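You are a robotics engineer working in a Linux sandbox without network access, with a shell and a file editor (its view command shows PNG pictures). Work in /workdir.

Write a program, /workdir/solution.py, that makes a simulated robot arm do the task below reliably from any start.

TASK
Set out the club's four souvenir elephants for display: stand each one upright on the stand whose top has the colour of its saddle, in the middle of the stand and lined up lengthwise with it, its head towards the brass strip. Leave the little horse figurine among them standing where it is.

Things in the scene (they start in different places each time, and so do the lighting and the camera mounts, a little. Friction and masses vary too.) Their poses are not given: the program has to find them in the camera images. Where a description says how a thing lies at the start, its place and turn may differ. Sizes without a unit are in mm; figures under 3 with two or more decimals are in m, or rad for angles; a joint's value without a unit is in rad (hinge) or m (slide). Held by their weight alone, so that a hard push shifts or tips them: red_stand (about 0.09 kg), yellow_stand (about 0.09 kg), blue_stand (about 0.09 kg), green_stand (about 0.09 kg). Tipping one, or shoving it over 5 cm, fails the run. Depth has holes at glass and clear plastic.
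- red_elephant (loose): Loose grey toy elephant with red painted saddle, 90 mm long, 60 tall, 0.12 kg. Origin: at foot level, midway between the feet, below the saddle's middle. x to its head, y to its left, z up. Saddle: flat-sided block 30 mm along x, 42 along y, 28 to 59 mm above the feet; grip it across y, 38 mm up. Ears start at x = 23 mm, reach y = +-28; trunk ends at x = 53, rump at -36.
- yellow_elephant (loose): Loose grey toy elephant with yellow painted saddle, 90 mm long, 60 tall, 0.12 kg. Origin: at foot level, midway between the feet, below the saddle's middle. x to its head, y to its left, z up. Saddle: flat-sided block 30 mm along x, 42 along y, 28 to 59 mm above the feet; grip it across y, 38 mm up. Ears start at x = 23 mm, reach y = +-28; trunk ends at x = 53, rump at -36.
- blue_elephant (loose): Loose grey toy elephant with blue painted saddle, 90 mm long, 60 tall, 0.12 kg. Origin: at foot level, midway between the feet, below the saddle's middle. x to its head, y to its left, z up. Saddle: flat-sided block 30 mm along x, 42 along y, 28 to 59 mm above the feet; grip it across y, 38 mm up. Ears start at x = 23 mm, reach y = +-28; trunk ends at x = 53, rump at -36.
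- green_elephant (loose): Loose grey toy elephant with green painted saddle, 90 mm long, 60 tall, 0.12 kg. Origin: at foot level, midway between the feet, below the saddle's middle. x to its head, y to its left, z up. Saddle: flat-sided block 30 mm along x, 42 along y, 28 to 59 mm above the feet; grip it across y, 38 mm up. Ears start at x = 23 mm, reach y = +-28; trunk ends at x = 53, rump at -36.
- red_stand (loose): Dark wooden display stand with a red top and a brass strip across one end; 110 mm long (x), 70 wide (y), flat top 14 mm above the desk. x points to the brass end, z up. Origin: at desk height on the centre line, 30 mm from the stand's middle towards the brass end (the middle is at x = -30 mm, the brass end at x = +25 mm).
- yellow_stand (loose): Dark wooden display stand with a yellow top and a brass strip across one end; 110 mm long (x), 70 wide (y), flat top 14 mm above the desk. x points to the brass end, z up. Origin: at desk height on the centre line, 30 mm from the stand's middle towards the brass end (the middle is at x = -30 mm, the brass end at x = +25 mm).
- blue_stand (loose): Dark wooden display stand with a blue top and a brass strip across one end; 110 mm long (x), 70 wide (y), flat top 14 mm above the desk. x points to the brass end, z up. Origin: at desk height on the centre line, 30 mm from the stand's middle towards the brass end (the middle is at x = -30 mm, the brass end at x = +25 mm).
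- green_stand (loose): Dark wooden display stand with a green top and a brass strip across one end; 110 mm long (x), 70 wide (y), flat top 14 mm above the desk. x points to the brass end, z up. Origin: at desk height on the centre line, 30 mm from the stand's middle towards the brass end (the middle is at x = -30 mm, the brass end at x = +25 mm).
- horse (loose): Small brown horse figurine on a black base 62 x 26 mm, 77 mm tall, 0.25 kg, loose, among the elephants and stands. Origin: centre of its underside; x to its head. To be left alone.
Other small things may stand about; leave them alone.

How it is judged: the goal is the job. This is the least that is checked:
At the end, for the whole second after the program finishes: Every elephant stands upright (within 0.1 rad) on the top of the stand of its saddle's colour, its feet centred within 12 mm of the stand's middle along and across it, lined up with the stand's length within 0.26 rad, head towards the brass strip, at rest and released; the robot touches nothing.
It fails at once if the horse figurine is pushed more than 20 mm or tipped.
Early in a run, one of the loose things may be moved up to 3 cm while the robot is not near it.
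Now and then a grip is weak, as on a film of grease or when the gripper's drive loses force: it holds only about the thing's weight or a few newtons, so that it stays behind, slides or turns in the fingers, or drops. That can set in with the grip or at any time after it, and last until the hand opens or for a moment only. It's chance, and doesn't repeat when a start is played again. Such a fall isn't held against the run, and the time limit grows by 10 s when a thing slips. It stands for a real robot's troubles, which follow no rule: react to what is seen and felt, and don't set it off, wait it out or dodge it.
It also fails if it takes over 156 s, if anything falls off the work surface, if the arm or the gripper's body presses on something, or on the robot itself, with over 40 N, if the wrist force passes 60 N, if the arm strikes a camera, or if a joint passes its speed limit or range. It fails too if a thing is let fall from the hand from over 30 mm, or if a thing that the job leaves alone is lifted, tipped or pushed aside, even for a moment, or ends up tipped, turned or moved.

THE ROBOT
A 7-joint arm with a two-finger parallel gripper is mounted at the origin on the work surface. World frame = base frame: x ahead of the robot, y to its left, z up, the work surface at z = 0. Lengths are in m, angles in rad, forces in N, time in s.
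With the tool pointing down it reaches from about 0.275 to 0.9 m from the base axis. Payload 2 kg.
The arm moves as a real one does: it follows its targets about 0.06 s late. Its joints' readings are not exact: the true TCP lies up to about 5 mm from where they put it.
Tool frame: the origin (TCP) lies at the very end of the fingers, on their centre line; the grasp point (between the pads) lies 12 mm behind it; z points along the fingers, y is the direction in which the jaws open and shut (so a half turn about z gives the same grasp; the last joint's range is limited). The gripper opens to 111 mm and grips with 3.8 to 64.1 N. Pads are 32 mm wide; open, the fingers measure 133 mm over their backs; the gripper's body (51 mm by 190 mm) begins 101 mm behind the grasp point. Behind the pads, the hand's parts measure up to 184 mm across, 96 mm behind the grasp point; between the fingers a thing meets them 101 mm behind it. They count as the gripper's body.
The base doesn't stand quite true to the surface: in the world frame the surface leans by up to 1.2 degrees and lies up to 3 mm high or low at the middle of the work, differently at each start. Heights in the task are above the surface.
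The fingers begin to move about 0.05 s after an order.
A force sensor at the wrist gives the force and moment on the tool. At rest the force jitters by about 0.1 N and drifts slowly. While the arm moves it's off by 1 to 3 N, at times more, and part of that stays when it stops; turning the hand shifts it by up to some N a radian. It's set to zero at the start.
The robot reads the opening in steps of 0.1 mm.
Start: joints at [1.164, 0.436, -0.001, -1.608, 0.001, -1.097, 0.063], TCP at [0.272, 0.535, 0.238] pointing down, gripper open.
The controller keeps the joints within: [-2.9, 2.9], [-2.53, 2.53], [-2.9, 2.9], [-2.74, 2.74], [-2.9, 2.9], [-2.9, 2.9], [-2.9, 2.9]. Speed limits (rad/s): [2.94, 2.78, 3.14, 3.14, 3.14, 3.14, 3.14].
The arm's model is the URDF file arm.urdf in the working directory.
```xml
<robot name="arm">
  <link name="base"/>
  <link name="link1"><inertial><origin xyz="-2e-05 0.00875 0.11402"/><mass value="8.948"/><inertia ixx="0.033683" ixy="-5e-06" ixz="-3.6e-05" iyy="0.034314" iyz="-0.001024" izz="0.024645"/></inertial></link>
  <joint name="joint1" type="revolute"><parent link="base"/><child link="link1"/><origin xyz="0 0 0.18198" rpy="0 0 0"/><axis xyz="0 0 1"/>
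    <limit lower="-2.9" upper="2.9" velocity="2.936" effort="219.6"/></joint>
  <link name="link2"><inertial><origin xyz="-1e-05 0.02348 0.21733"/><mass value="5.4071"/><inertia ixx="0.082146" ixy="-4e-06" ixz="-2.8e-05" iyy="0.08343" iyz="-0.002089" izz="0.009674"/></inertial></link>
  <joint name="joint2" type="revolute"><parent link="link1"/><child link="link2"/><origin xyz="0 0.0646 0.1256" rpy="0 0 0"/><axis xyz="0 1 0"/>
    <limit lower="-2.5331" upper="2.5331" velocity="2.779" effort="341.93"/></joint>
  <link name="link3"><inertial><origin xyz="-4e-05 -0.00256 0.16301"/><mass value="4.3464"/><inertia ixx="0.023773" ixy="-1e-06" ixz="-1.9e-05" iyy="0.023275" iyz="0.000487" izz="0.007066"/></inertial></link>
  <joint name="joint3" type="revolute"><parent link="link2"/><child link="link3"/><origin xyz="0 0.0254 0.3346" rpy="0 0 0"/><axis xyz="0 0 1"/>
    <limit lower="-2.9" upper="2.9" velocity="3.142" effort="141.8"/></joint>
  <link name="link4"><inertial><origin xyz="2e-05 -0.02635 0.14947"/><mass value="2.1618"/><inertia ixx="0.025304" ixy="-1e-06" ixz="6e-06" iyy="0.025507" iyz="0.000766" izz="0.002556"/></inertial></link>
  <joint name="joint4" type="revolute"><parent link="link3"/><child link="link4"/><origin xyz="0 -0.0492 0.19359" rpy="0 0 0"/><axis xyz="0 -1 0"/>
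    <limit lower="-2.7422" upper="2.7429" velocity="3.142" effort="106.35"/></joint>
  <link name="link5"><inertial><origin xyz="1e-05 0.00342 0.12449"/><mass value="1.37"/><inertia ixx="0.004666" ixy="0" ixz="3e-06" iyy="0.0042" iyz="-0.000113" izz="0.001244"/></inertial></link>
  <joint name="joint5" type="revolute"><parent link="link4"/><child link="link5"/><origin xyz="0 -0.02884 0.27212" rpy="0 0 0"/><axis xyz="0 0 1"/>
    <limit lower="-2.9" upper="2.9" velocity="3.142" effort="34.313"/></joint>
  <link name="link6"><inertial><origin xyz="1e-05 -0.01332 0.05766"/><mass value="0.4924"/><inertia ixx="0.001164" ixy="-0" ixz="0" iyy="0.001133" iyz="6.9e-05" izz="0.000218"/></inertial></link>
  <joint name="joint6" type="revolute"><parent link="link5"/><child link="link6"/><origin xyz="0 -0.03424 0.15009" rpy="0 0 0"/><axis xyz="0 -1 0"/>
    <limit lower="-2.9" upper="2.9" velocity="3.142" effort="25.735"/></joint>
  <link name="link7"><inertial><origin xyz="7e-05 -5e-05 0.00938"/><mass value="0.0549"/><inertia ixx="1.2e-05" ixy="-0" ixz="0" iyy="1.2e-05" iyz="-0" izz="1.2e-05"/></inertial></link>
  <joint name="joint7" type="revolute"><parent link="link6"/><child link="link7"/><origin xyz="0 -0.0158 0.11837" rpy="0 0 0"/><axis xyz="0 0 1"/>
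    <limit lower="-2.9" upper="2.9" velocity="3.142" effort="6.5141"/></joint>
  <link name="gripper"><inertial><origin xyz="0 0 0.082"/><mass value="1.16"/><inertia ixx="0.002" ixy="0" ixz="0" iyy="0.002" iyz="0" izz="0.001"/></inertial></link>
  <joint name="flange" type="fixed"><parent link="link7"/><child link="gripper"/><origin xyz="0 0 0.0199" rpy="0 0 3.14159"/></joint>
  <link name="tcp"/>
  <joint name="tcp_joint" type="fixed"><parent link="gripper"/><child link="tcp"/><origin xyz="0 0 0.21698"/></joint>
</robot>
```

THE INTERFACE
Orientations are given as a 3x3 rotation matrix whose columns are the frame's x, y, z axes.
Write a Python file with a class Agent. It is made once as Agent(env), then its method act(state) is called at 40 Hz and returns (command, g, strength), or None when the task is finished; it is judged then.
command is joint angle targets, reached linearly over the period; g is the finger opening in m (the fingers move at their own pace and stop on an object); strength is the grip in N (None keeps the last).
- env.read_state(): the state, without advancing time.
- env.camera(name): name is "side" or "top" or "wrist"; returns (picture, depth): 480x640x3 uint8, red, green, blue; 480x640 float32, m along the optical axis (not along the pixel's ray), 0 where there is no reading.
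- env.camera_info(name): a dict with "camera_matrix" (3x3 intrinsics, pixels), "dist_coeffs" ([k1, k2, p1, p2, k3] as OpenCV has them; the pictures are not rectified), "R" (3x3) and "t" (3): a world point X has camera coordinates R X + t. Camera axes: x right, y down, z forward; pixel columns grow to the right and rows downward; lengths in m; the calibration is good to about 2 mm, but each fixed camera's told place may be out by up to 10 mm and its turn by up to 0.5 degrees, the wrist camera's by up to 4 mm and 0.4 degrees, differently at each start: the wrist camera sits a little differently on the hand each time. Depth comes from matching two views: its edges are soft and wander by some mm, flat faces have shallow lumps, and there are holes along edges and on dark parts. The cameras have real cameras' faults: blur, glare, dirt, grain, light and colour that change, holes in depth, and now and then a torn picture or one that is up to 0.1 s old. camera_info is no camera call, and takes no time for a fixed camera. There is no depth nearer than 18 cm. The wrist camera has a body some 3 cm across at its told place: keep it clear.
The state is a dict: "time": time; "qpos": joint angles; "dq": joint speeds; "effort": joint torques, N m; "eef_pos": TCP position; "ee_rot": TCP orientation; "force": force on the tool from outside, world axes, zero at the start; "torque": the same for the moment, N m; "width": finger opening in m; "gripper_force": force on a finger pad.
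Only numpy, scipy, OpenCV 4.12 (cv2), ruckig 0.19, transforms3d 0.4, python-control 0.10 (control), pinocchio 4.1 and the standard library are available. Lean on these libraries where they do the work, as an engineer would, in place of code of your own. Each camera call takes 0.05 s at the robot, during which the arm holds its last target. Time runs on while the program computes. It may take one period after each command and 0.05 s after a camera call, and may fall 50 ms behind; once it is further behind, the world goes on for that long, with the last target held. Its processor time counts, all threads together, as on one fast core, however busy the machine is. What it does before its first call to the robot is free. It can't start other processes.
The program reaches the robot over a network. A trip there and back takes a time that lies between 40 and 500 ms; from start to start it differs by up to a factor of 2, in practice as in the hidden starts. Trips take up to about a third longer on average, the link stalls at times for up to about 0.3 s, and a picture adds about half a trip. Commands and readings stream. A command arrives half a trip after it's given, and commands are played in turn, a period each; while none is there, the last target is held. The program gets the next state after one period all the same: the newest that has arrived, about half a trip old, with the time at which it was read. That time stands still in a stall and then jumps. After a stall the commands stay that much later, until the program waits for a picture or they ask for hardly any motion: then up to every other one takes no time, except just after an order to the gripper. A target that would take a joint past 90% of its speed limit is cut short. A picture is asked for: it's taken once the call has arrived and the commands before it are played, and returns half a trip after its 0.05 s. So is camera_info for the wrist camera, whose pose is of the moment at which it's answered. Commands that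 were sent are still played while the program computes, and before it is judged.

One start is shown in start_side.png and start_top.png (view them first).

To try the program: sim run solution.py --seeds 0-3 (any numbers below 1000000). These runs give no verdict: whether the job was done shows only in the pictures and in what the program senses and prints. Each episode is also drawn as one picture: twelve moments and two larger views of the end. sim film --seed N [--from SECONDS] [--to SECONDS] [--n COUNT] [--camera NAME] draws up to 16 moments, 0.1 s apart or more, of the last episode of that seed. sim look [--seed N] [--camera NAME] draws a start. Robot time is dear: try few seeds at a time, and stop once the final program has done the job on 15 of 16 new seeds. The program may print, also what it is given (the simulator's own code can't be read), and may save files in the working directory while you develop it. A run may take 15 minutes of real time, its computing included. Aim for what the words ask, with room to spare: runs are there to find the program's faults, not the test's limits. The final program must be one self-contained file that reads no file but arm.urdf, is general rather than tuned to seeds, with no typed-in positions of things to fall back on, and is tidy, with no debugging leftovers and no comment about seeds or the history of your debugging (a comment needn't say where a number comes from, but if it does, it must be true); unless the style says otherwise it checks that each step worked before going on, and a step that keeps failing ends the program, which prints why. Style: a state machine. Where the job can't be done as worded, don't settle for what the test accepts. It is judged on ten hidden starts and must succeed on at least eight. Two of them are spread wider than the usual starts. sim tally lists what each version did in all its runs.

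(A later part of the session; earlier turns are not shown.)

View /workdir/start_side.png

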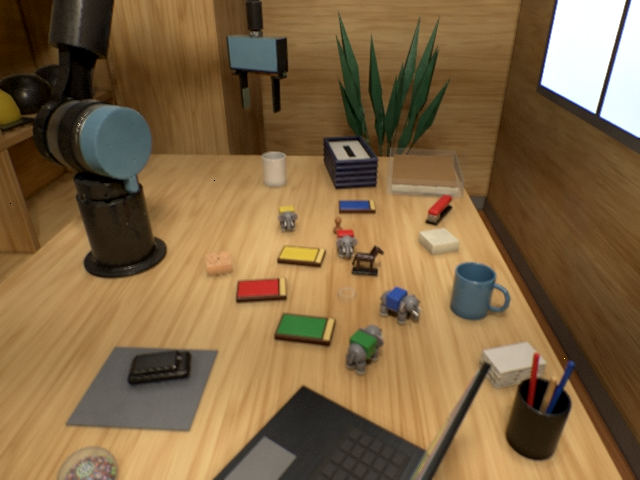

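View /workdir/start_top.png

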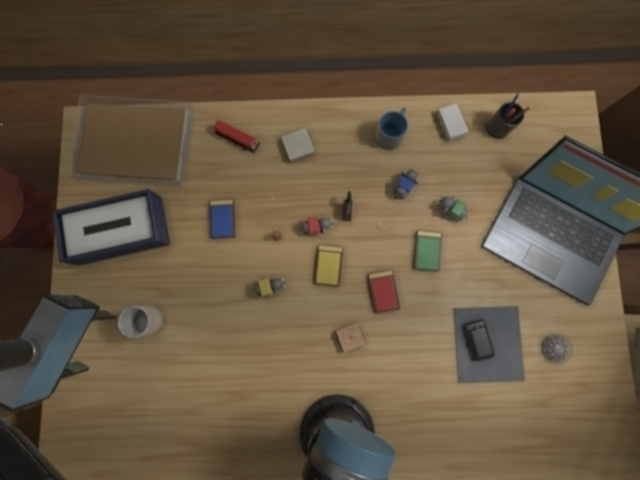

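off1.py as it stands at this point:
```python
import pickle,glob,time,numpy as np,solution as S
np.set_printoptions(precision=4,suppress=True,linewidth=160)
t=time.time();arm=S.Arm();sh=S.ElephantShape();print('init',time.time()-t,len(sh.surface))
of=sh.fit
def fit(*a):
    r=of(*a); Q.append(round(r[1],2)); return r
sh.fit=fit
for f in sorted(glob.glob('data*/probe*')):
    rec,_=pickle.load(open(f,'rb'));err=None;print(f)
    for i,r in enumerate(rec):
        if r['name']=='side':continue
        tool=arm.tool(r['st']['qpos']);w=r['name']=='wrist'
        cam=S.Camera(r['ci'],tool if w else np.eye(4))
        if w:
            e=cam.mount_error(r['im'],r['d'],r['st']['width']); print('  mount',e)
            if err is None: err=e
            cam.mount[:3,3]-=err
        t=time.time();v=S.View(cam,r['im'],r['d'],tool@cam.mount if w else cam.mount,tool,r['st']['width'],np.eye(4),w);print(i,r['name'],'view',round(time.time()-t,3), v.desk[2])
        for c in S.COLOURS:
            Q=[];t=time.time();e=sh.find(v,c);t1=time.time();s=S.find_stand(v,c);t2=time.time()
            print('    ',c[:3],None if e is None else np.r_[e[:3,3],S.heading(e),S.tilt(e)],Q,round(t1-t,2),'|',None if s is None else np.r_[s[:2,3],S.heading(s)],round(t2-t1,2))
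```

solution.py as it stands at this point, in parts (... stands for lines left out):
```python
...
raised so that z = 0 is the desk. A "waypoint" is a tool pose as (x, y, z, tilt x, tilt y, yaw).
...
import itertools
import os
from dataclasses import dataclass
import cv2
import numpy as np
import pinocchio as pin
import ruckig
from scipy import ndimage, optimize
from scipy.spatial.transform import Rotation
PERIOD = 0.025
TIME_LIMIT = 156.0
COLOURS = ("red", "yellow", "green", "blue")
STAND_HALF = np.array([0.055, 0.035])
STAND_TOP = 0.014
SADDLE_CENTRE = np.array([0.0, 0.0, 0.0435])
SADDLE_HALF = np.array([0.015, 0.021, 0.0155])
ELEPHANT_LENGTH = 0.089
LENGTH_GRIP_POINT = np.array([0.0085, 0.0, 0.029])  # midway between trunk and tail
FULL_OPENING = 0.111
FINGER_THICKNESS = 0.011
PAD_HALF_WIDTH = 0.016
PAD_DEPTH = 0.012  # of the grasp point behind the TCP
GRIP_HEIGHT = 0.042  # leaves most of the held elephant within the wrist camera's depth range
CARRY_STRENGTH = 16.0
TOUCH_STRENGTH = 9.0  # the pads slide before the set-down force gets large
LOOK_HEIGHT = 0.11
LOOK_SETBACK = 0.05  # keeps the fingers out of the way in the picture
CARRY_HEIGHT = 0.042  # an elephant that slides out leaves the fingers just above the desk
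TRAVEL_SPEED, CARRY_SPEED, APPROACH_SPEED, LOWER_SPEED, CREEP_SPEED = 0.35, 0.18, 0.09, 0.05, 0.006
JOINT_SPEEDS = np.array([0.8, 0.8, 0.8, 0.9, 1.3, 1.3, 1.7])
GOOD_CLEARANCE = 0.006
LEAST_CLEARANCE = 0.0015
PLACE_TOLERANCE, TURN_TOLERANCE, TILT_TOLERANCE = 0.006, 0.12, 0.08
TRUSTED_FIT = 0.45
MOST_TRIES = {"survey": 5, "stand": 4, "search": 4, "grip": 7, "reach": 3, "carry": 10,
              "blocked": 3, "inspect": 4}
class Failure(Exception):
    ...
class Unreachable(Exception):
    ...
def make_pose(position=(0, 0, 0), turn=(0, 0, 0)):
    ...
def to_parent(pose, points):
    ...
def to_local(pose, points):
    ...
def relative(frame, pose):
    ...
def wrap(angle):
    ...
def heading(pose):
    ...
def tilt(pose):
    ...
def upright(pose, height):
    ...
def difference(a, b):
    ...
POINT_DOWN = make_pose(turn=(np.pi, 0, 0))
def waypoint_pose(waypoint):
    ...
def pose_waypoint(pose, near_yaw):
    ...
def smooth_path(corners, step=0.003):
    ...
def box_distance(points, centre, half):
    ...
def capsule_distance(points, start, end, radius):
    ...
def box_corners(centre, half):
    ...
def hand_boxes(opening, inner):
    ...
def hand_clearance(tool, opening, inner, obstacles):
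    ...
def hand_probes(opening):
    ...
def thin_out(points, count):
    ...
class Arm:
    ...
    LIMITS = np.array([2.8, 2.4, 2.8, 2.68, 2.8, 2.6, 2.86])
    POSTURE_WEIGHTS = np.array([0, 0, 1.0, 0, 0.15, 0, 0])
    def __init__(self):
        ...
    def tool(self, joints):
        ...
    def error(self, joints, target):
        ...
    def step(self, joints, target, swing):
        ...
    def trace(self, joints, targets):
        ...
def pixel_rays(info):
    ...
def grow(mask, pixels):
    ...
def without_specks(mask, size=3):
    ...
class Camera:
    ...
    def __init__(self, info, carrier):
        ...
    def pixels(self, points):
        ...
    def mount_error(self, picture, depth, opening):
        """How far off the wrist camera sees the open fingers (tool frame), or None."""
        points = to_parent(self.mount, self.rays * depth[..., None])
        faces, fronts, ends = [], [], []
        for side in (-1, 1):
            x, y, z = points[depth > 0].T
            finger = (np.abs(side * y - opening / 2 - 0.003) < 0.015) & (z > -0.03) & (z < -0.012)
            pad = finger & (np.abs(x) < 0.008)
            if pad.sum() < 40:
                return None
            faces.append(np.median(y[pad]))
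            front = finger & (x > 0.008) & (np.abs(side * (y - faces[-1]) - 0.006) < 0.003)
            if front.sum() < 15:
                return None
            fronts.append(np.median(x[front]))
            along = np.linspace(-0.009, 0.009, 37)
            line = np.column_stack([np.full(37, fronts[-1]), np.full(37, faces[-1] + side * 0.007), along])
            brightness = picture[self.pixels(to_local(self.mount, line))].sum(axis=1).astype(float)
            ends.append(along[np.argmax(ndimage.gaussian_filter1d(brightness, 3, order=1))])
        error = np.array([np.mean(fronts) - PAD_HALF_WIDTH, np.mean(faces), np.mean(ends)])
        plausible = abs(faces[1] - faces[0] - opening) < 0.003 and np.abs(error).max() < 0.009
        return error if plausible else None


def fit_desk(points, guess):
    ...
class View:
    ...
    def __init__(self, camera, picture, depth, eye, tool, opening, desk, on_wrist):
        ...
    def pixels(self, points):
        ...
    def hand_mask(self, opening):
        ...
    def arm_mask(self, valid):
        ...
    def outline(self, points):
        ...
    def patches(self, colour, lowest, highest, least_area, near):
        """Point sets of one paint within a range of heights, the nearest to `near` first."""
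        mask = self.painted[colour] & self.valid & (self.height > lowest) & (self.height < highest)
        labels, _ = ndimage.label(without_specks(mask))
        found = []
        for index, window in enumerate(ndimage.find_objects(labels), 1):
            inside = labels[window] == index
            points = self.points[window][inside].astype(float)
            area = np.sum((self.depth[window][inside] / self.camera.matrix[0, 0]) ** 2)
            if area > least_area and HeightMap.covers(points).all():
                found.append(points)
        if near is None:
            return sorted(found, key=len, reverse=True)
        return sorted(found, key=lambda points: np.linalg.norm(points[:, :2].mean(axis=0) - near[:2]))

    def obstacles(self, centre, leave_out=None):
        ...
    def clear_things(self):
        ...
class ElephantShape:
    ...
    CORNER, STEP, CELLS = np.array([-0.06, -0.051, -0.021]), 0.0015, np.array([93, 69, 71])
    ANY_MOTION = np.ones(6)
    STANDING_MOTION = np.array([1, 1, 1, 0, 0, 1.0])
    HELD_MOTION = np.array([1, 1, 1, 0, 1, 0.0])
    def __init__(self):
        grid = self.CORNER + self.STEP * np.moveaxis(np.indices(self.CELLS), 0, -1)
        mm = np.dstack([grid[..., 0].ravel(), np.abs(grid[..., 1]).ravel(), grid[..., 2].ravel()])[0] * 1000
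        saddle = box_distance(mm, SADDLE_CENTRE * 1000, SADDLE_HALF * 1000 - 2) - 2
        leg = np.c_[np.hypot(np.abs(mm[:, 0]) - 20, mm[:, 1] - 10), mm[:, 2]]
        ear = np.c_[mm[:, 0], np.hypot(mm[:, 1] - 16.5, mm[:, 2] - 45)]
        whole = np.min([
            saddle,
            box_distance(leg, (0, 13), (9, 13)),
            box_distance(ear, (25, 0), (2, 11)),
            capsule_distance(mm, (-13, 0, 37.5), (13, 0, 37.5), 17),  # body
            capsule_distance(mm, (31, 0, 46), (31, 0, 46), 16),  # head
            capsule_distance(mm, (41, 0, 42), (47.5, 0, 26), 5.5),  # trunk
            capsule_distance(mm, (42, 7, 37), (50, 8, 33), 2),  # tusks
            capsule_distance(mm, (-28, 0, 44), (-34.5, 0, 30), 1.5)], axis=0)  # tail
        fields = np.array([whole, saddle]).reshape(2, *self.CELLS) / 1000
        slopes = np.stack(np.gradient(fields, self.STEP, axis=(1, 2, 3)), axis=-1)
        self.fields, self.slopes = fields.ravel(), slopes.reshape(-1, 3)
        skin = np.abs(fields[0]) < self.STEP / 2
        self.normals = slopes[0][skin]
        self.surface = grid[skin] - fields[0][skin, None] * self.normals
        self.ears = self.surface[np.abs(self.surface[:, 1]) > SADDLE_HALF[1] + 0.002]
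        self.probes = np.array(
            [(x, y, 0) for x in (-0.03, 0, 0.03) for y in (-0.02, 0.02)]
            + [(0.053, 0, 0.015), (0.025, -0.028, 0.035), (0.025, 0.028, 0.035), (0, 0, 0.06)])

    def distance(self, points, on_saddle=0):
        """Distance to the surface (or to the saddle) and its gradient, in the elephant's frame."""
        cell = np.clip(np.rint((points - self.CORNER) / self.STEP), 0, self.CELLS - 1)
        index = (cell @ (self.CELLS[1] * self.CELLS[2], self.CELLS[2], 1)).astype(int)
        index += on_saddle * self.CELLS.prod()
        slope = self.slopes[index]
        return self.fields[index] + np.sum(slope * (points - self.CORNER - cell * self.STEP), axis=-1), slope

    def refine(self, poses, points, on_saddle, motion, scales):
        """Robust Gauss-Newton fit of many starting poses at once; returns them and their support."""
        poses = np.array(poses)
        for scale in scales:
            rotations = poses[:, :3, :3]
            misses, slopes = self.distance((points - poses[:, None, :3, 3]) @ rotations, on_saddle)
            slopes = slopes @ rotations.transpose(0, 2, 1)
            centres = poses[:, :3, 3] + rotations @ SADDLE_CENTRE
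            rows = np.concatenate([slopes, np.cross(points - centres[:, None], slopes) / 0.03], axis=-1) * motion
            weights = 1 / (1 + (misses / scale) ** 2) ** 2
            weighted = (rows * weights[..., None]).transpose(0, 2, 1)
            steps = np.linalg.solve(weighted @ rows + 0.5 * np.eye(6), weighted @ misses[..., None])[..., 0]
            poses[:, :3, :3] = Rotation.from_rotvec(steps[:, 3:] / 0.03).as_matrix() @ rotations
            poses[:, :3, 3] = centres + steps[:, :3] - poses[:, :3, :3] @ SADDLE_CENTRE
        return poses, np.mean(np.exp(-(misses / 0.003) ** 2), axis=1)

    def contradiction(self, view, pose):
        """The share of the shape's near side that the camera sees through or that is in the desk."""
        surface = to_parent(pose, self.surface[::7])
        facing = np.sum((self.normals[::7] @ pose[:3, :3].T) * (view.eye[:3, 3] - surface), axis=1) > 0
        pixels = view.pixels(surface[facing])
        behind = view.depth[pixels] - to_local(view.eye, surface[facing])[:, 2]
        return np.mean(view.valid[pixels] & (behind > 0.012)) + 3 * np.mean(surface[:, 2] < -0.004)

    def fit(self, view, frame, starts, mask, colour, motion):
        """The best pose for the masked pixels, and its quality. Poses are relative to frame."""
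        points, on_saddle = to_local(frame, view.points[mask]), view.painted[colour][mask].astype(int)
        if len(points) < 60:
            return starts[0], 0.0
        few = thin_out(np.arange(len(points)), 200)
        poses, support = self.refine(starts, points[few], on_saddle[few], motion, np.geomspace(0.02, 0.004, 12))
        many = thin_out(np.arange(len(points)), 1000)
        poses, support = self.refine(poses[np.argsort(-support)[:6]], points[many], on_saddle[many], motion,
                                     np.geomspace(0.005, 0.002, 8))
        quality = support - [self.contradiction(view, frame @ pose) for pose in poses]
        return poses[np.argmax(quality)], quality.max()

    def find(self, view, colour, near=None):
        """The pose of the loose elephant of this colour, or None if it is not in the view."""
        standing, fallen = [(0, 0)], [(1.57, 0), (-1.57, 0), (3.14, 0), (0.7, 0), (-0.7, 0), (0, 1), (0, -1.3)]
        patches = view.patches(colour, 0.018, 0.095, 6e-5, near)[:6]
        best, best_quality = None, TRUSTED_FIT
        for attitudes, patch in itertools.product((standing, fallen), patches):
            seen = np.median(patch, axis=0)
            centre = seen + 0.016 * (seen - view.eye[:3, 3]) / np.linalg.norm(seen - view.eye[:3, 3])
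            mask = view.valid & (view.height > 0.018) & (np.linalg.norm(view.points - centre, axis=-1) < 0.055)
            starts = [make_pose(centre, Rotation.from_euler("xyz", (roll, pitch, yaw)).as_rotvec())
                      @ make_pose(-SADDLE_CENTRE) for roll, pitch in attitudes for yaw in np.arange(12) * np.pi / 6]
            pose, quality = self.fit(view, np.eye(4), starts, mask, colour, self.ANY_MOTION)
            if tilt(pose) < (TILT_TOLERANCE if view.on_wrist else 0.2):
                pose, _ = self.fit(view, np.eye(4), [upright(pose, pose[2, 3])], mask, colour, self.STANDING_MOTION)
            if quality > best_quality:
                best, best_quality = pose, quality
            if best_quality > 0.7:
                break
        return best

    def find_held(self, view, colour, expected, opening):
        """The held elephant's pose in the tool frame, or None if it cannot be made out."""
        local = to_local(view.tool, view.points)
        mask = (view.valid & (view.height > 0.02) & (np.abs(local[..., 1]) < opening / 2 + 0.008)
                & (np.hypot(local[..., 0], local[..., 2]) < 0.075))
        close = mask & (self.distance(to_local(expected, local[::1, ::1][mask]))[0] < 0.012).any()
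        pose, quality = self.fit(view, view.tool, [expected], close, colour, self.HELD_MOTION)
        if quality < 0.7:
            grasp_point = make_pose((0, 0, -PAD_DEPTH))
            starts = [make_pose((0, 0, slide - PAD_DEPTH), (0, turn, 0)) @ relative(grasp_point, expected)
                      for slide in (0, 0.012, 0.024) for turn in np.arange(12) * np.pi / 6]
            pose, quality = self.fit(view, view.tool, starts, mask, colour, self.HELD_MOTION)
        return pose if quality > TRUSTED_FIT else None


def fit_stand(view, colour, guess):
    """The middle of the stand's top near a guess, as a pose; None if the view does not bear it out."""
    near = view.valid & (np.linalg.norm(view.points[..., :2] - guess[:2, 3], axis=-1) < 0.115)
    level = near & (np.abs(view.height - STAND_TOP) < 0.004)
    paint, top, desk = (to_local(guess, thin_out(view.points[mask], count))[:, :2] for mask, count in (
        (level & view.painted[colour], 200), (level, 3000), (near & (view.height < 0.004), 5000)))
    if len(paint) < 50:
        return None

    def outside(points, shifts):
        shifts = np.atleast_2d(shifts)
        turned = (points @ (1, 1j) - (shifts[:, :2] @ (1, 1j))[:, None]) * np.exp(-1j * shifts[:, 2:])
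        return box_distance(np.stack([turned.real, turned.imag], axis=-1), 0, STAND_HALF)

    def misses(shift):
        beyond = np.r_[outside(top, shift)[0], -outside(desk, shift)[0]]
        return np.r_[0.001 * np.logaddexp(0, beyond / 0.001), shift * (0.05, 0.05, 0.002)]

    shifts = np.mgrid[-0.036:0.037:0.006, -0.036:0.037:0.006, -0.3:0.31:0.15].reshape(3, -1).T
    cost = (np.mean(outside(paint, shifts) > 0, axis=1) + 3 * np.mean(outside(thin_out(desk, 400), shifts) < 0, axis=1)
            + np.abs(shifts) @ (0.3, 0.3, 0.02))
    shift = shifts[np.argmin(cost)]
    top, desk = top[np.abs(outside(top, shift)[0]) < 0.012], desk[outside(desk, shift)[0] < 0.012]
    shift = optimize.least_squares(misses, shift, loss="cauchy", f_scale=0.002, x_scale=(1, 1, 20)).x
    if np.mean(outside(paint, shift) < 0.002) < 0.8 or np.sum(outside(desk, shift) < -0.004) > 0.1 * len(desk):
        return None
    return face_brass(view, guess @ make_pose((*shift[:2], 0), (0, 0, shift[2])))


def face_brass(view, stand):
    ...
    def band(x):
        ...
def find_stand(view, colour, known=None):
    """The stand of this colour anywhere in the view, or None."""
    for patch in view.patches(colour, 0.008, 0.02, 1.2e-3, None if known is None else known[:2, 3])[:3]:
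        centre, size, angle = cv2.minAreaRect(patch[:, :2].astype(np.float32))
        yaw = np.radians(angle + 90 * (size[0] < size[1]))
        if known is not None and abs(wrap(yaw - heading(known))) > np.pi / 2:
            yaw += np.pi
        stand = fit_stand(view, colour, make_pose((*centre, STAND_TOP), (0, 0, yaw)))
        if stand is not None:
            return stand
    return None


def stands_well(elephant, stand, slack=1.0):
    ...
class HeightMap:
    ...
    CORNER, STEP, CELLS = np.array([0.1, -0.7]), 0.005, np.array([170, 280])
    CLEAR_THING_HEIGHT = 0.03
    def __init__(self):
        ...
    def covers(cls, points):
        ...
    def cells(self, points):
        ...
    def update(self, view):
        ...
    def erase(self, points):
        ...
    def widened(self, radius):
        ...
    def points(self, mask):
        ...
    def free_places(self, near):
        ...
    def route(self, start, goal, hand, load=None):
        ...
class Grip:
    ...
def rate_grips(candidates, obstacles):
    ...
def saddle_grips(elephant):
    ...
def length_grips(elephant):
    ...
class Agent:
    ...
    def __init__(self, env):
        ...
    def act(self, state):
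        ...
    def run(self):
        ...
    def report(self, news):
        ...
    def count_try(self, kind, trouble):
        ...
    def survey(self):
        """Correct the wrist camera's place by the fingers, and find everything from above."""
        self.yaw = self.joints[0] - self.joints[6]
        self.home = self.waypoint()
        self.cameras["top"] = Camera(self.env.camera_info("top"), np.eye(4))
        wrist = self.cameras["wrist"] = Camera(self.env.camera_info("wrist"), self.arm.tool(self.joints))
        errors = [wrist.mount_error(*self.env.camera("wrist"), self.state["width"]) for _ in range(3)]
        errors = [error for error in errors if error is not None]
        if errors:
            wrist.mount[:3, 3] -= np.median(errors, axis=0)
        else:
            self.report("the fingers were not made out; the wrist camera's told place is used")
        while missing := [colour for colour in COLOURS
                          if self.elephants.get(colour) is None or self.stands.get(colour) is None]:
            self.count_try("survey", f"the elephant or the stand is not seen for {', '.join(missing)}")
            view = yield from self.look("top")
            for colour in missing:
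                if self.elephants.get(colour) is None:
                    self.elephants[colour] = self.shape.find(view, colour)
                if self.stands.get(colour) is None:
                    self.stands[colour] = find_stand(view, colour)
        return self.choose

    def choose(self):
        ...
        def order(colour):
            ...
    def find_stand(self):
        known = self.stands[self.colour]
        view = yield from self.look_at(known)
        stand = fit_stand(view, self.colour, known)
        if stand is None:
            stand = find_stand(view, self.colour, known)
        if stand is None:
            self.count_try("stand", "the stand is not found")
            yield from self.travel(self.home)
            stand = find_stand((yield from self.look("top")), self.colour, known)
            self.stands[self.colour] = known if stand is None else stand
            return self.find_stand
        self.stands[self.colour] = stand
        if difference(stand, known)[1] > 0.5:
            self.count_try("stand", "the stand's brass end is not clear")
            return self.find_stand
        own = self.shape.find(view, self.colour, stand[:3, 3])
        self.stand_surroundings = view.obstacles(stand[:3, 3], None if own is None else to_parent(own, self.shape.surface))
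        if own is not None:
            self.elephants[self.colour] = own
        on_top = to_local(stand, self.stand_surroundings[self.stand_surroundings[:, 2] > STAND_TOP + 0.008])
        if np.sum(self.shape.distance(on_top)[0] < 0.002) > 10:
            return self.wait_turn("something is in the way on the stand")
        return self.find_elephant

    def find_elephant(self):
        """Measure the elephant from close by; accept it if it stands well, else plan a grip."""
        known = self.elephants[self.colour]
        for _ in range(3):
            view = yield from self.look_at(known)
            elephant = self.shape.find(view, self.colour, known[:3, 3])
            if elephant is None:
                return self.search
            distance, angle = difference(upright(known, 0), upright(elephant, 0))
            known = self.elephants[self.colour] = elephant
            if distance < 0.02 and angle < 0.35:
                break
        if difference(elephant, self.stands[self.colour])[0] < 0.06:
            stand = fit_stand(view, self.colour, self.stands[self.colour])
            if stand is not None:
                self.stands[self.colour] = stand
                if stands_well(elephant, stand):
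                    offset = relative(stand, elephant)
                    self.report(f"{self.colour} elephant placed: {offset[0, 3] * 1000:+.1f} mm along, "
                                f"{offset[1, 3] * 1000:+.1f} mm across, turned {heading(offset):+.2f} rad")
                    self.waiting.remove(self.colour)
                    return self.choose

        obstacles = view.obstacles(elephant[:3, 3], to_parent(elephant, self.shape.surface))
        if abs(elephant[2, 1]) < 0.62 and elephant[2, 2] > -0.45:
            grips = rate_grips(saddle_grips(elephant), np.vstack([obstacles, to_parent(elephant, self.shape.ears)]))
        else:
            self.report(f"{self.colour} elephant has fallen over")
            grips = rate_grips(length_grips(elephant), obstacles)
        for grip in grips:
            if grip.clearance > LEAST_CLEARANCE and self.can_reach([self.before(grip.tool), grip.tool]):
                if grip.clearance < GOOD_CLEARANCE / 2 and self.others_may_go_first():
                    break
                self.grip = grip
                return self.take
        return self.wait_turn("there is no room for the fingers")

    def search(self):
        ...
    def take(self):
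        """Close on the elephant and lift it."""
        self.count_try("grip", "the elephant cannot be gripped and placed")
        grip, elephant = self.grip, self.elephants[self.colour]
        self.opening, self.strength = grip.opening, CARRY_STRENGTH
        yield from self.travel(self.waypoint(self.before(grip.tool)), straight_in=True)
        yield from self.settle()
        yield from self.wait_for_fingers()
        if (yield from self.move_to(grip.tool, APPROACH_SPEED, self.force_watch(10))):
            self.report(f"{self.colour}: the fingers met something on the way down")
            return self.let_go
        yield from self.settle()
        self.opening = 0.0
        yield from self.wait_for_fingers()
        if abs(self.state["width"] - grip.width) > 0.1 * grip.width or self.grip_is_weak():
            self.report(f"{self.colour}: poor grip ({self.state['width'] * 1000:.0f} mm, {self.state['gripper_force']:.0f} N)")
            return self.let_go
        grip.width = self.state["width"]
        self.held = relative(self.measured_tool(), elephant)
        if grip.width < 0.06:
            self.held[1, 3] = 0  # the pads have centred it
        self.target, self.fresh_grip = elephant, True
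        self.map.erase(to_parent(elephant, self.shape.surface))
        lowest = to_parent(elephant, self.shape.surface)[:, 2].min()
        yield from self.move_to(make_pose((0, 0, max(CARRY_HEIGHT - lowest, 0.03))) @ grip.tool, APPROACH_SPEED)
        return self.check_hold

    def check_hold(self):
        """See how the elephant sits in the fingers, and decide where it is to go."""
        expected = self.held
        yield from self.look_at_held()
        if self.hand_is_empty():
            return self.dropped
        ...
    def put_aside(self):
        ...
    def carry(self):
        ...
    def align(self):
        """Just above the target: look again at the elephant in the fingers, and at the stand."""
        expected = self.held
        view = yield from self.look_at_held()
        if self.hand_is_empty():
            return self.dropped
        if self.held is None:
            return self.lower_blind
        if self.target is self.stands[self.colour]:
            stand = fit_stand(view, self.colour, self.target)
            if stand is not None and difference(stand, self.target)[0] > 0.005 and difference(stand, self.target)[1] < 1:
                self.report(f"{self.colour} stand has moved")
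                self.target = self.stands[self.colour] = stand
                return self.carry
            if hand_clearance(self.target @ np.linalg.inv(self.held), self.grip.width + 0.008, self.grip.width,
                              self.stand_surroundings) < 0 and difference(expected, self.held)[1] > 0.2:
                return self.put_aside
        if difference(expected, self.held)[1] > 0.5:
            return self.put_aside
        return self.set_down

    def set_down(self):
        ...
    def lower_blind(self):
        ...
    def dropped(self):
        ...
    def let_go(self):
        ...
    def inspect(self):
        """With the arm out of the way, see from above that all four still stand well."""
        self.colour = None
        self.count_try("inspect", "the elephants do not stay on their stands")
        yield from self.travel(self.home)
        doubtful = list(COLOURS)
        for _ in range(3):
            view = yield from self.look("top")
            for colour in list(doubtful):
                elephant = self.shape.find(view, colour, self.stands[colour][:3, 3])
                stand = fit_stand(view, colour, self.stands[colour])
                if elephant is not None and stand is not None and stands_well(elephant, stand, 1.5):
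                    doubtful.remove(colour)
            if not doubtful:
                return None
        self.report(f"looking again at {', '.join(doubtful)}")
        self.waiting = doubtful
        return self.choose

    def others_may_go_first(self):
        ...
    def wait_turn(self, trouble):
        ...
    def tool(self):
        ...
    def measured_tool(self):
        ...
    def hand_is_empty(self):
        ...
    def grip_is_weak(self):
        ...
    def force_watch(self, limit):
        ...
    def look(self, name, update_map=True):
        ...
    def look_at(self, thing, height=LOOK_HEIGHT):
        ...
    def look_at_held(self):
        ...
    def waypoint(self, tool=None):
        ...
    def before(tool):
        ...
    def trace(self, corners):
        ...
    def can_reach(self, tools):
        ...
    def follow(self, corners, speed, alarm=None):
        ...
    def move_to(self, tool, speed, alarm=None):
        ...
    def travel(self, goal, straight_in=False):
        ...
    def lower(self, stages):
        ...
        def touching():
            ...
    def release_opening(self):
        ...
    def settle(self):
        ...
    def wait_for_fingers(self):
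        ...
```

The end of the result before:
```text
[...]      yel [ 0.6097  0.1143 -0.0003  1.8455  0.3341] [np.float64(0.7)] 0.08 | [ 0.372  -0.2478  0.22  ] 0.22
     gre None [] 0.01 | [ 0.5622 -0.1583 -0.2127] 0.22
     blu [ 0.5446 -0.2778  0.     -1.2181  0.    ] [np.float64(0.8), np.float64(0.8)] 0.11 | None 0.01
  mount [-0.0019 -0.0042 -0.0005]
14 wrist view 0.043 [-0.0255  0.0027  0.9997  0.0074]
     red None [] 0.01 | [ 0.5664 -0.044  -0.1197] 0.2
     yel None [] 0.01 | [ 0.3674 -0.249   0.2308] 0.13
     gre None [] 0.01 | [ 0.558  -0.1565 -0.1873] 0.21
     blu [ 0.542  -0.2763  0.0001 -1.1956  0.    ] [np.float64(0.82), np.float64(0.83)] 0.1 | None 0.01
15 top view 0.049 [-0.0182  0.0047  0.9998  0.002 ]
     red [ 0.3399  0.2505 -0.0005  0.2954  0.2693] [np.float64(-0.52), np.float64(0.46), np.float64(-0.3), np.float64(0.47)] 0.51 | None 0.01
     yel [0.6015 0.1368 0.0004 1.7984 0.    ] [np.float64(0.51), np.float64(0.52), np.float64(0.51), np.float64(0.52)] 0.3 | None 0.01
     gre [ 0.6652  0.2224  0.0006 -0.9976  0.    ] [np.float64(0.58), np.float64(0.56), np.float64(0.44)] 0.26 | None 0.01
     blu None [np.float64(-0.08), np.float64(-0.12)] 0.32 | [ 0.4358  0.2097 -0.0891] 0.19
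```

```bash
cd /workdir; python - <<'EOF'
s=open('solution.py').read()
def rep(a,b,n=1):
    global s
    assert s.count(a)==n,(a,s.count(a)); s=s.replace(a,b)
rep('''        close = mask & (self.distance(to_local(expected, local[::1, ::1][mask]))[0] < 0.012).any()
        pose, quality = self.fit(view, view.tool, [expected], close, colour, self.HELD_MOTION)''','''        pose, quality = self.fit(view, view.tool, [expected], mask, colour, self.HELD_MOTION)''')
rep('''        error = np.array([np.mean(fronts) - PAD_HALF_WIDTH, np.mean(faces), np.mean(ends)])''','''        error = np.array([np.mean(fronts) - PAD_HALF_WIDTH, np.mean(faces), min(ends, key=abs)])''')
a=s.index("    def refine(self, poses");b=s.index("    def find_held(")
s=s[:a]+'''    def refine(self, poses, points, on_saddle, motion, scales):
        """Robust Gauss-Newton fit of many starting poses at once; returns them and the misses."""
        poses = np.array(poses)
        for scale in scales:
            rotations = poses[:, :3, :3]
            misses, slopes = self.distance((points - poses[:, None, :3, 3]) @ rotations, on_saddle)
            slopes = slopes @ rotations.transpose(0, 2, 1)
            centres = poses[:, :3, 3] + rotations @ SADDLE_CENTRE
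            rows = np.concatenate([slopes, np.cross(points - centres[:, None], slopes) / 0.03], axis=-1) * motion
            weights = 1 / (1 + (misses / scale) ** 2) ** 2
            weighted = (rows * weights[..., None]).transpose(0, 2, 1)
            steps = np.linalg.solve(weighted @ rows + 0.5 * np.eye(6), weighted @ misses[..., None])[..., 0]
            poses[:, :3, :3] = Rotation.from_rotvec(steps[:, 3:] / 0.03).as_matrix() @ rotations
            poses[:, :3, 3] = centres + steps[:, :3] - poses[:, :3, :3] @ SADDLE_CENTRE
        return poses, misses

    def contradiction(self, view, pose, colour):
        """How much of the shape is seen through, lies in the desk, or lacks the saddle's paint."""
        model = self.surface[::7]
        surface = to_parent(pose, model)
        facing = np.sum((self.normals[::7] @ pose[:3, :3].T) * (view.eye[:3, 3] - surface), axis=1) > 0
        pixels = view.pixels(surface)
        behind = view.depth[pixels] - to_local(view.eye, surface)[:, 2]
        seen = facing & view.valid[pixels]
        saddle = seen & (np.abs(behind) < 0.004) & (np.abs(model[:, 0]) < 0.012) & (model[:, 2] > 0.03)
        return (np.sum(seen & (behind > 0.012)) / facing.sum() + 3 * np.mean(surface[:, 2] < -0.004)
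                + 0.3 * np.sum(saddle & ~view.painted[colour][pixels]) / max(saddle.sum(), 10))

    def fit(self, view, frame, starts, mask, colour, motion):
        """The best pose for the masked pixels, and its quality. Poses are relative to frame."""
        points, on_saddle = to_local(frame, view.points[mask]), view.painted[colour][mask].astype(int)
        if len(points) < 60:
            return starts[0], 0.0
        noise = 0.003 if view.on_wrist else 0.005
        poses = starts
        for count, scales in ((200, np.geomspace(0.015, 0.004, 12)), (1000, np.geomspace(0.005, noise / 1.5, 8))):
            some = thin_out(np.arange(len(points)), count)
            poses, misses = self.refine(poses, points[some], on_saddle[some], motion, scales)
            support = np.mean(np.exp(-(misses / noise) ** 2), axis=1)
            best = np.argsort(-support)[:6]
            poses, support, misses = poses[best], support[best], misses[best]
        strangers = np.mean(np.abs(misses) > 0.012, axis=1).min()  # points on its neighbours
        quality = support / max(1 - strangers, 0.7) - [self.contradiction(view, frame @ pose, colour) for pose in poses]
        return poses[np.argmax(quality)], quality.max()

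    def find(self, view, colour, near=None, may_have_fallen=True):
        """The pose of the loose elephant of this colour, or None if it is not in the view."""
        searches = [([(0, 0)], self.STANDING_MOTION)]
        if may_have_fallen:
            rolls_and_pitches = [(0, 0), (1.57, 0), (-1.57, 0), (3.14, 0), (0.7, 0), (-0.7, 0), (0, 1), (0, -1.3)]
            searches.append((rolls_and_pitches, self.ANY_MOTION))
        patches = view.patches(colour, 0.018, 0.095, 6e-5, near)[:5]
        best, best_quality = None, TRUSTED_FIT
        for (attitudes, motion), patch in itertools.product(searches, patches):
            seen = np.median(patch, axis=0)
            centre = seen + 0.016 * (seen - view.eye[:3, 3]) / np.linalg.norm(seen - view.eye[:3, 3])
            mask = view.valid & (view.height > 0.018) & (np.linalg.norm(view.points - centre, axis=-1) < 0.055)
            starts = [make_pose(centre, Rotation.from_euler("xyz", (roll, pitch, yaw)).as_rotvec())
                      @ make_pose(-SADDLE_CENTRE) for roll, pitch in attitudes for yaw in np.arange(12) * np.pi / 6]
            pose, quality = self.fit(view, np.eye(4), starts, mask, colour, motion)
            if view.on_wrist and motion is self.STANDING_MOTION:
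                leaning, leaning_quality = self.fit(view, np.eye(4), [pose], mask, colour, self.ANY_MOTION)
                if tilt(leaning) > TILT_TOLERANCE and leaning_quality > quality + 0.01:
                    pose, quality = leaning, leaning_quality
            if quality > best_quality:
                best, best_quality = pose, quality
            if best_quality > (0.75 if view.on_wrist else 0.6):
                break
        return best

'''+s[b:]
rep('''self.elephants[colour] = self.shape.find(view, colour)''','''self.elephants[colour] = self.shape.find(view, colour, may_have_fallen=False)''')
rep('''elephant = self.shape.find(view, colour, self.stands[colour][:3, 3])
                stand''','''elephant = self.shape.find(view, colour, self.stands[colour][:3, 3], may_have_fallen=False)
                stand''')
rep('''    return face_brass(view, guess @ make_pose((*shift[:2], 0), (0, 0, shift[2])))''','''    return guess @ make_pose((*shift[:2], 0), (0, 0, shift[2]))''')
rep('''        if stand is not None:
            return stand
    return None''','''        if stand is not None:
            return face_brass(view, stand)
    return None''')
rep('''        if stand is None:
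            stand = find_stand(view, self.colour, known)
''','''        stand = find_stand(view, self.colour, known) if stand is None else face_brass(view, stand)
''')
rep(''' > 0.005 and difference(stand, self.target)[1] < 1:''',''' > 0.005:''')
rep('''if area > least_area and HeightMap.covers(points).all():''','''if area > least_area and np.hypot(*points[:, :2].T).max() < 0.9:''')
rep('''np.dstack([grid[..., 0].ravel(), np.abs(grid[..., 1]).ravel(), grid[..., 2].ravel()])[0] * 1000''','''grid.reshape(-1, 3) * 1000
        mm[:, 1] = np.abs(mm[:, 1])''')
open('solution.py','w').write(s)
EOF
sed -i 's/Q.append(round(r\[1\],2))/Q.append(round(float(r[1]),2))/; s/e=sh.find(v,c)/e=sh.find(v,c,None,w)/' off1.py
OMP_NUM_THREADS=1 python off1.py | grep -v "None \[\] .* None" | cut -c1-150 | head -120
cat > devtail.py <<'EOF'

# ---- development wrapper
import pickle, time as _t, traceback
np.set_printoptions(precision=4, suppress=True, linewidth=170)
_Base = Agent
class Agent(_Base):
    def __init__(s, env):
        s.rec=[]; s.log=[]; s.quals=[]
        super().__init__(env)
        for n in "survey choose find_stand find_elephant search take check_hold put_aside carry align set_down lower_blind dropped let_go inspect".split():
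            s.wrapstate(n)
        of=s.shape.fit
        def fit(*a):
            r=of(*a); s.quals.append(round(float(r[1]),2)); return r
        s.shape.fit=fit
        cam=env.camera
        class E:
            read_state=staticmethod(env.read_state); camera_info=staticmethod(env.camera_info)
            @staticmethod
            def camera(n):
                r=cam(n); s.last=r; return r
        s.env=E
    def wrapstate(s,n):
        f=getattr(s,n)
        def g():
            t=s.state['time']; s.now=n; s.quals=[]
            try: r=yield from f()
            except Unreachable as e:
                print('   UNREACHABLE',n,e); raise
            x=''
            if n=='survey': x=str({c:(s.elephants[c][:2,3].round(3).tolist(),round(float(heading(s.elephants[c])),2),s.stands[c][:2,3].round(3).tolist(),round(float(heading(s.stands[c])),2)) for c in COLOURS})+str(s.cameras['wrist'].mount[:3,3])
            if n=='find_elephant' and s.grip and r==s.take: x=f'clear {s.grip.clearance:.4f} cost {s.grip.cost:.1f} open {s.grip.opening:.3f} e {s.elephants[s.colour][:3,3]} {s.elephants[s.colour][2,:3]}'
            if n in('take','check_hold','align') and s.held is not None: x=f'held {s.held[:3,3]} pitch {s.held[2,0]:.3f} w {s.state["width"]:.4f}'
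            if n=='set_down': x=f'err {(s.measured_tool()@s.held)[:3,3]-s.target[:3,3]} F {s.state["force"].round(1)}'
            if n=='carry': x=f'zmax {max(l[0]["eef_pos"][2] for l in s.log if l[0]["time"]>t):.3f} q {s.joints.round(2)}'
            print(f'   {t:6.1f} {n} {s.state["time"]-t:.1f}s {s.quals or ""} {x}')
            return r
        setattr(s,n,g)
    def look(s,name,update_map=True):
        d=s.desk
        v=yield from super().look(name,update_map)
        s.rec.append(dict(name=name,im=s.last[0],d=s.last[1],st=s.state,desk=d,now=s.now,colour=s.colour,held=s.held,mount=s.cameras[name].mount,K=s.cameras[name].matrix,D=s.cameras[name].distortion,map=s.map.heights.copy(),stands=dict(s.stands),eleph=dict(s.elephants)))
        return v
    def act(s,st):
        try: r=super().act(st)
        except Exception:
            print(traceback.format_exc()); r=None
        if r is None:
            fn=f'/workdir/logs/{int(_t.time())}_{os.getpid()}.pkl'; print('log',fn)
            pickle.dump((s.rec,s.log),open(fn,'wb'))
        else: s.log.append((st,r,s.now))
        return r
EOF
mkdir -p logs; cat solution.py devtail.py > dev.py
```

```text
init 0.8834991455078125 8353
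data/probe_1397_1799214919.pkl
0 top view 0.079 [-0.0182  0.0055  0.9998  0.0016]
     red [ 0.4209  0.0034 -0.0008  1.3562  0.    ] [-0.24, 0.65] 0.14 | [ 0.5591 -0.0364 -0.1539] 0.26
     yel [0.6029 0.1369 0.0001 1.7954 0.    ] [0.53, -1.09] 0.14 | [ 0.3616 -0.2406  0.2747] 0.18
     gre [ 0.6649  0.2232  0.0009 -1.0318  0.    ] [0.6] 0.07 | [ 0.5505 -0.1482 -0.1601] 0.19
     blu [ 0.5352 -0.2668 -0.001  -1.2789  0.    ] [-0.03, 0.65] 0.16 | [ 0.4368  0.2097 -0.1017] 0.18
  mount [-0.0019 -0.0041 -0.002 ]
2 wrist view 0.04 [-0.0206  0.0057  0.9998  0.0049]
3 top view 0.057 [-0.0182  0.0056  0.9998  0.0019]
     red [ 0.4209  0.0038 -0.0015  1.3703  0.    ] [-0.22, 0.68] 0.14 | [ 0.56   -0.0366 -0.1678] 0.19
     yel [ 0.6021  0.1367 -0.0009  1.7781  0.    ] [0.58] 0.07 | [ 0.3616 -0.2419  0.1948] 0.19
     gre [ 0.6659  0.2232  0.0001 -1.0435  0.    ] [0.65] 0.07 | [ 0.5503 -0.1481 -0.1744] 0.19
     blu [ 0.5352 -0.2681  0.0004 -1.2294  0.    ] [-0.01, 0.65] 0.15 | [ 0.4371  0.2087 -0.1159] 0.22
  mount [-0.0019 -0.0041 -0.002 ]
4 wrist view 0.052 [-0.0134  0.0041  0.9999  0.0046]
     red [ 0.4273 -0.003  -0.0001  1.3116  0.    ] [0.76, 0.76] 0.16 | [ 0.5674 -0.0412 -0.1241] 0.3
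     blu None [] 0.01 | [ 0.4459  0.2023 -0.1101] 0.24
  mount [-0.0019 -0.0041 -0.002 ]
5 wrist view 0.057 [-0.0118  0.0018  0.9999  0.0048]
     red [ 0.4202 -0.0234  0.      1.3208  0.    ] [0.81, 0.81] 0.15 | [ 0.5694 -0.0424 -0.1175] 0.28
     yel None [] 0.01 | [ 0.3707 -0.2488  0.2213] 0.15
     blu [ 0.5436 -0.2739 -0.0001 -1.1883  0.    ] [0.82, 0.82] 0.1 | [ 0.447   0.201  -0.1117] 0.19
  mount [-0.0019 -0.0043 -0.002 ]
6 wrist view 0.031 [-0.0104 -0.0005  0.9999  0.0048]
     red [ 0.4217 -0.0261 -0.0001  1.3012  0.0123] [0.72, 0.73, 0.73] 0.28 | [ 0.5708 -0.0458 -0.1174] 0.18
     yel None [] 0.0 | [ 0.3712 -0.2497  0.24  ] 0.18
     gre None [] 0.0 | [ 0.5609 -0.1578 -0.1925] 0.17
     blu [ 0.5445 -0.2773 -0.0001 -1.1918  0.    ] [0.76, 0.76] 0.1 | None 0.0
  mount [-0.0019 -0.0041 -0.0025]
7 wrist view 0.03 [-0.0105 -0.0005  0.9999  0.0037]
     red [ 0.4205 -0.0254  0.      1.3007  0.    ] [0.75, 0.77] 0.09 | [ 0.5697 -0.0447 -0.1112] 0.19
     yel None [] 0.01 | [ 0.3708 -0.2491  0.2432] 0.21
     gre None [] 0.0 | [ 0.5603 -0.1571 -0.1878] 0.19
     blu [ 0.5429 -0.2748 -0.0004 -1.162   0.0491] [0.68, 0.69, 0.69] 0.3 | None 0.01
  mount [-0.0021 -0.0041 -0.0015]
8 wrist view 0.038 [-0.0109  0.002   0.9999  0.0044]
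     red [ 0.42   -0.0242 -0.      1.3026  0.    ] [0.78, 0.78] 0.1 | [ 0.569  -0.0439 -0.1183] 0.2
     yel [ 0.6128  0.1275 -0.      1.8514  0.    ] [0.85, 0.86] 0.12 | None 0.01
     gre [ 0.6734  0.2147 -0.0003 -0.9731  0.    ] [0.85, 0.86] 0.08 | [ 0.5594 -0.1565  2.9413] 0.19
     blu [ 0.5422 -0.2753  0.0004 -1.2579  0.0146] [0.74, 0.76, 0.76] 0.25 | [ 0.4476  0.2001 -0.1168] 0.17
  mount [-0.0018 -0.0042 -0.0005]
9 wrist view 0.029 [-0.0127  0.0029  0.9999  0.0053]
     red [ 0.4194 -0.0221  0.      1.2949  0.    ] [0.86, 0.87] 0.11 | [ 0.5689 -0.0424 -0.1231] 0.24
     yel [0.613  0.1288 0.     1.854  0.    ] [0.85, 0.85] 0.11 | None 0.0
  mount [-0.0019 -0.0042 -0.0025]
10 wrist view 0.035 [-0.013   0.0041  0.9999  0.0054]
     red None [] 0.0 | [ 0.5689 -0.042  -0.1167] 0.21
     yel [0.6129 0.1287 0.0002 1.8587 0.    ] [0.8, 0.8] 0.1 | None 0.0
     blu None [] 0.01 | [ 0.4456  0.2027 -0.1165] 0.12
  mount [-0.0017 -0.0041 -0.003 ]
11 wrist view 0.03 [-0.015   0.0039  0.9999  0.0052]
     red None [0.03, 0.24, 0.27] 0.28 | None 0.01
     yel [0.6111 0.1287 0.0001 1.8518 0.    ] [0.85, 0.85] 0.1 | None 0.0
     gre [ 0.6718  0.2151  0.0001 -0.986   0.    ] [0.83, 0.84] 0.1 | None 0.0
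     blu None [] 0.01 | [ 0.4457  0.2013 -0.1125] 0.23
  mount [-0.002  -0.0043 -0.0015]
12 wrist view 0.057 [-0.0149  0.0047  0.9999  0.0052]
     red None [0.03, 0.27, 0.26] 0.39 | None 0.01
     yel [ 0.6113  0.1311 -0.0009  1.8888  0.    ] [0.81, 0.82] 0.12 | None 0.01
     gre [ 0.6716  0.2166  0.     -0.9814  0.    ] [0.81, 0.8] 0.15 | None 0.01
     blu None [] 0.01 | [ 0.4454  0.2023 -0.1066] 0.27
  mount None
13 wrist view 0.051 [-0.0149  0.0046  0.9999  0.0052]
     red None [0.09, 0.22, 0.38] 0.39 | None 0.01
     yel [0.6109 0.1302 0.     1.8471 0.    ] [0.89, 0.89] 0.13 | None 0.01
     gre [ 0.6716  0.2164 -0.     -0.9832  0.    ] [0.82, 0.82] 0.11 | None 0.01
     blu None [] 0.01 | [ 0.4453  0.2022 -0.1056] 0.26
14 top view 0.056 [-0.0183  0.0056  0.9998  0.0019]
     red [ 0.4102 -0.0164  0.0001  1.2723  0.    ] [0.63] 0.08 | [ 0.5594 -0.0351 -0.1345] 0.21
     yel [0.6011 0.1359 0.0008 1.9138 0.    ] [0.66] 0.07 | [ 0.3602 -0.2405  0.2321] 0.19
     gre None [] 0.01 | [ 0.5517 -0.1492 -0.1795] 0.21
     blu [ 0.5346 -0.2683 -0.     -1.2279  0.    ] [0.01, 0.61] 0.15 | None 0.01
data/probe_1398_1799214918.pkl
0 top view 0.056 [ 0.0044  0.0155  0.9999 -0.0011]
     red [ 0.6176  0.2182 -0.0019 -2.6831  0.    ] [-0.29, 0.57, -0.98] 0.21 | [ 0.5129 -0.2669 -0.1586] 0.21
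     yel [ 0.6144 -0.0151 -0.0016  1.2277  0.    ] [0.57] 0.1 | [ 0.3615 -0.2332  0.1594] 0.22
     gre [ 0.4426  0.1878 -0.0002 -1.3049  0.    ] [0.62] 0.09 | [ 0.4801 -0.0688  0.1033] 0.22
     blu [ 0.4642  0.0886 -0.0013  0.2489  0.    ] [0.59, 0.03] 0.17 | [ 0.6396 -0.1235  0.0389] 0.19
  mount [-0.0029 -0.0007 -0.0015]
2 wrist view 0.034 [ 0.0046  0.0204  0.9998 -0.0059]
3 top view 0.051 [ 0.0037  0.0155  0.9999 -0.0007]
     red [ 0.619   0.2175 -0.0016 -2.7856  0.    ] [-0.32, 0.54] 0.12 | [ 0.5125 -0.267  -0.1769] 0.15
     yel [ 0.6133 -0.0159 -0.0004  1.2347  0.    ] [0.65] 0.06 | [ 0.3606 -0.234   0.1369] 0.18
     gre [ 0.4431  0.1866  0.0006 -1.3341  0.    ] [0.68] 0.07 | [ 0.4801 -0.0691  0.1379] 0.2
     blu None [0.44, -0.04] 0.13 | [ 0.6393 -0.1246  0.0768] 0.14
  mount [-0.0028 -0.0008 -0.002 ]
4 wrist view 0.034 [ 0.0049  0.0236  0.9997 -0.0055]
     red [ 0.6105  0.2195 -0.0003 -2.7349  0.    ] [0.77, 0.79] 0.12 | None 0.01
     yel [ 0.6071 -0.0095 -0.0003  1.2777  0.    ] [0.86, 0.86] 0.12 | None 0.01
     gre [ 0.4368  0.1915 -0.0001 -1.3135  0.    ] [0.83, 0.83] 0.09 | [ 0.4751 -0.0637  0.1872] 0.23
     blu [ 0.4675  0.1188 -0.0002  0.2646  0.    ] [0.73, 0.72, 0.72] 0.26 | None 0.01
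  mount [-0.0028 -0.0009 -0.002 ]
5 wrist view 0.033 [ 0.007   0.0215  0.9997 -0.0044]
     red [ 0.6132  0.2173 -0.0004 -2.7243  0.    ] [0.76, 0.76] 0.09 | [ 0.5088 -0.2596 -0.1637] 0.21
     yel [ 0.6098 -0.0116 -0.0003  1.2469  0.    ] [0.86, 0.86] 0.11 | [ 0.3595 -0.227   0.1335] 0.22
     gre [ 0.4387  0.1885 -0.0003 -1.2825  0.    ] [0.75, 0.75] 0.11 | [ 0.4781 -0.0669  0.1831] 0.25
     blu [ 0.4706  0.1167 -0.0001  0.2503  0.    ] [0.56, 0.67, 0.53] 0.34 | None 0.01
  mount [-0.003  -0.0007 -0.0005]
6 wrist view 0.039 [ 0.0106  0.0193  0.9998 -0.0043]
     red None [] 0.01 | [ 0.5105 -0.2654 -0.1587] 0.23
     yel [ 0.6127 -0.0179 -0.0003  1.2436  0.    ] [0.77, 0.78] 0.13 | [ 0.3613 -0.232   0.1297] 0.25
     gre None [] 0.01 | [ 0.4809 -0.0719  0.1885] 0.22
     blu [ 0.4735  0.1096 -0.001   0.3071  0.0423] [0.65, 0.65, 0.65] 0.29 | [ 0.6393 -0.1255  0.088 ] 0.18
  mount [-0.003  -0.0009  0.    ]
7 wrist view 0.029 [ 0.0108  0.0193  0.9998 -0.006 ]
     red None [] 0.01 | [ 0.5104 -0.2635 -0.159 ] 0.18
     yel [ 0.6118 -0.0161 -0.0003  1.2175  0.    ] [0.83, 0.84] 0.09 | [ 0.3608 -0.2309  0.1379] 0.18
     gre None [] 0.01 | [ 0.4801 -0.0703  0.1879] 0.19
  mount [-0.0029 -0.0007 -0.002 ]
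8 wrist view 0.038 [ 0.0083  0.022   0.9997 -0.0053]
     red [ 0.6149  0.2139 -0.0002 -2.7139  0.    ] [0.78, 0.78] 0.08 | [ 0.5074 -0.2629 -0.1705] 0.19
     yel [ 0.6099 -0.0156 -0.0003  1.2425  0.    ] [0.86, 0.85] 0.08 | [ 0.3588 -0.229   0.1271] 0.19
     gre [ 0.4409  0.1865 -0.0002 -1.3123  0.    ] [0.83, 0.83] 0.1 | [ 0.4779 -0.0695  0.1828] 0.2
     blu [ 0.4718  0.114  -0.0001  0.2502  0.    ] [0.59, 0.7, 0.52] 0.26 | None 0.0
  mount [-0.0028 -0.0008 -0.0025]
9 wrist view 0.031 [ 0.012   0.0197  0.9997 -0.0075]
     yel [ 0.6105 -0.0122 -0.0002  1.2493  0.    ] [0.82, 0.81] 0.1 | None 0.01
     blu [ 0.4706  0.1242 -0.0001  0.0079  0.    ] [0.48, 0.5, 0.46] 0.26 | None 0.01
  mount [-0.0029 -0.0008 -0.003 ]
```

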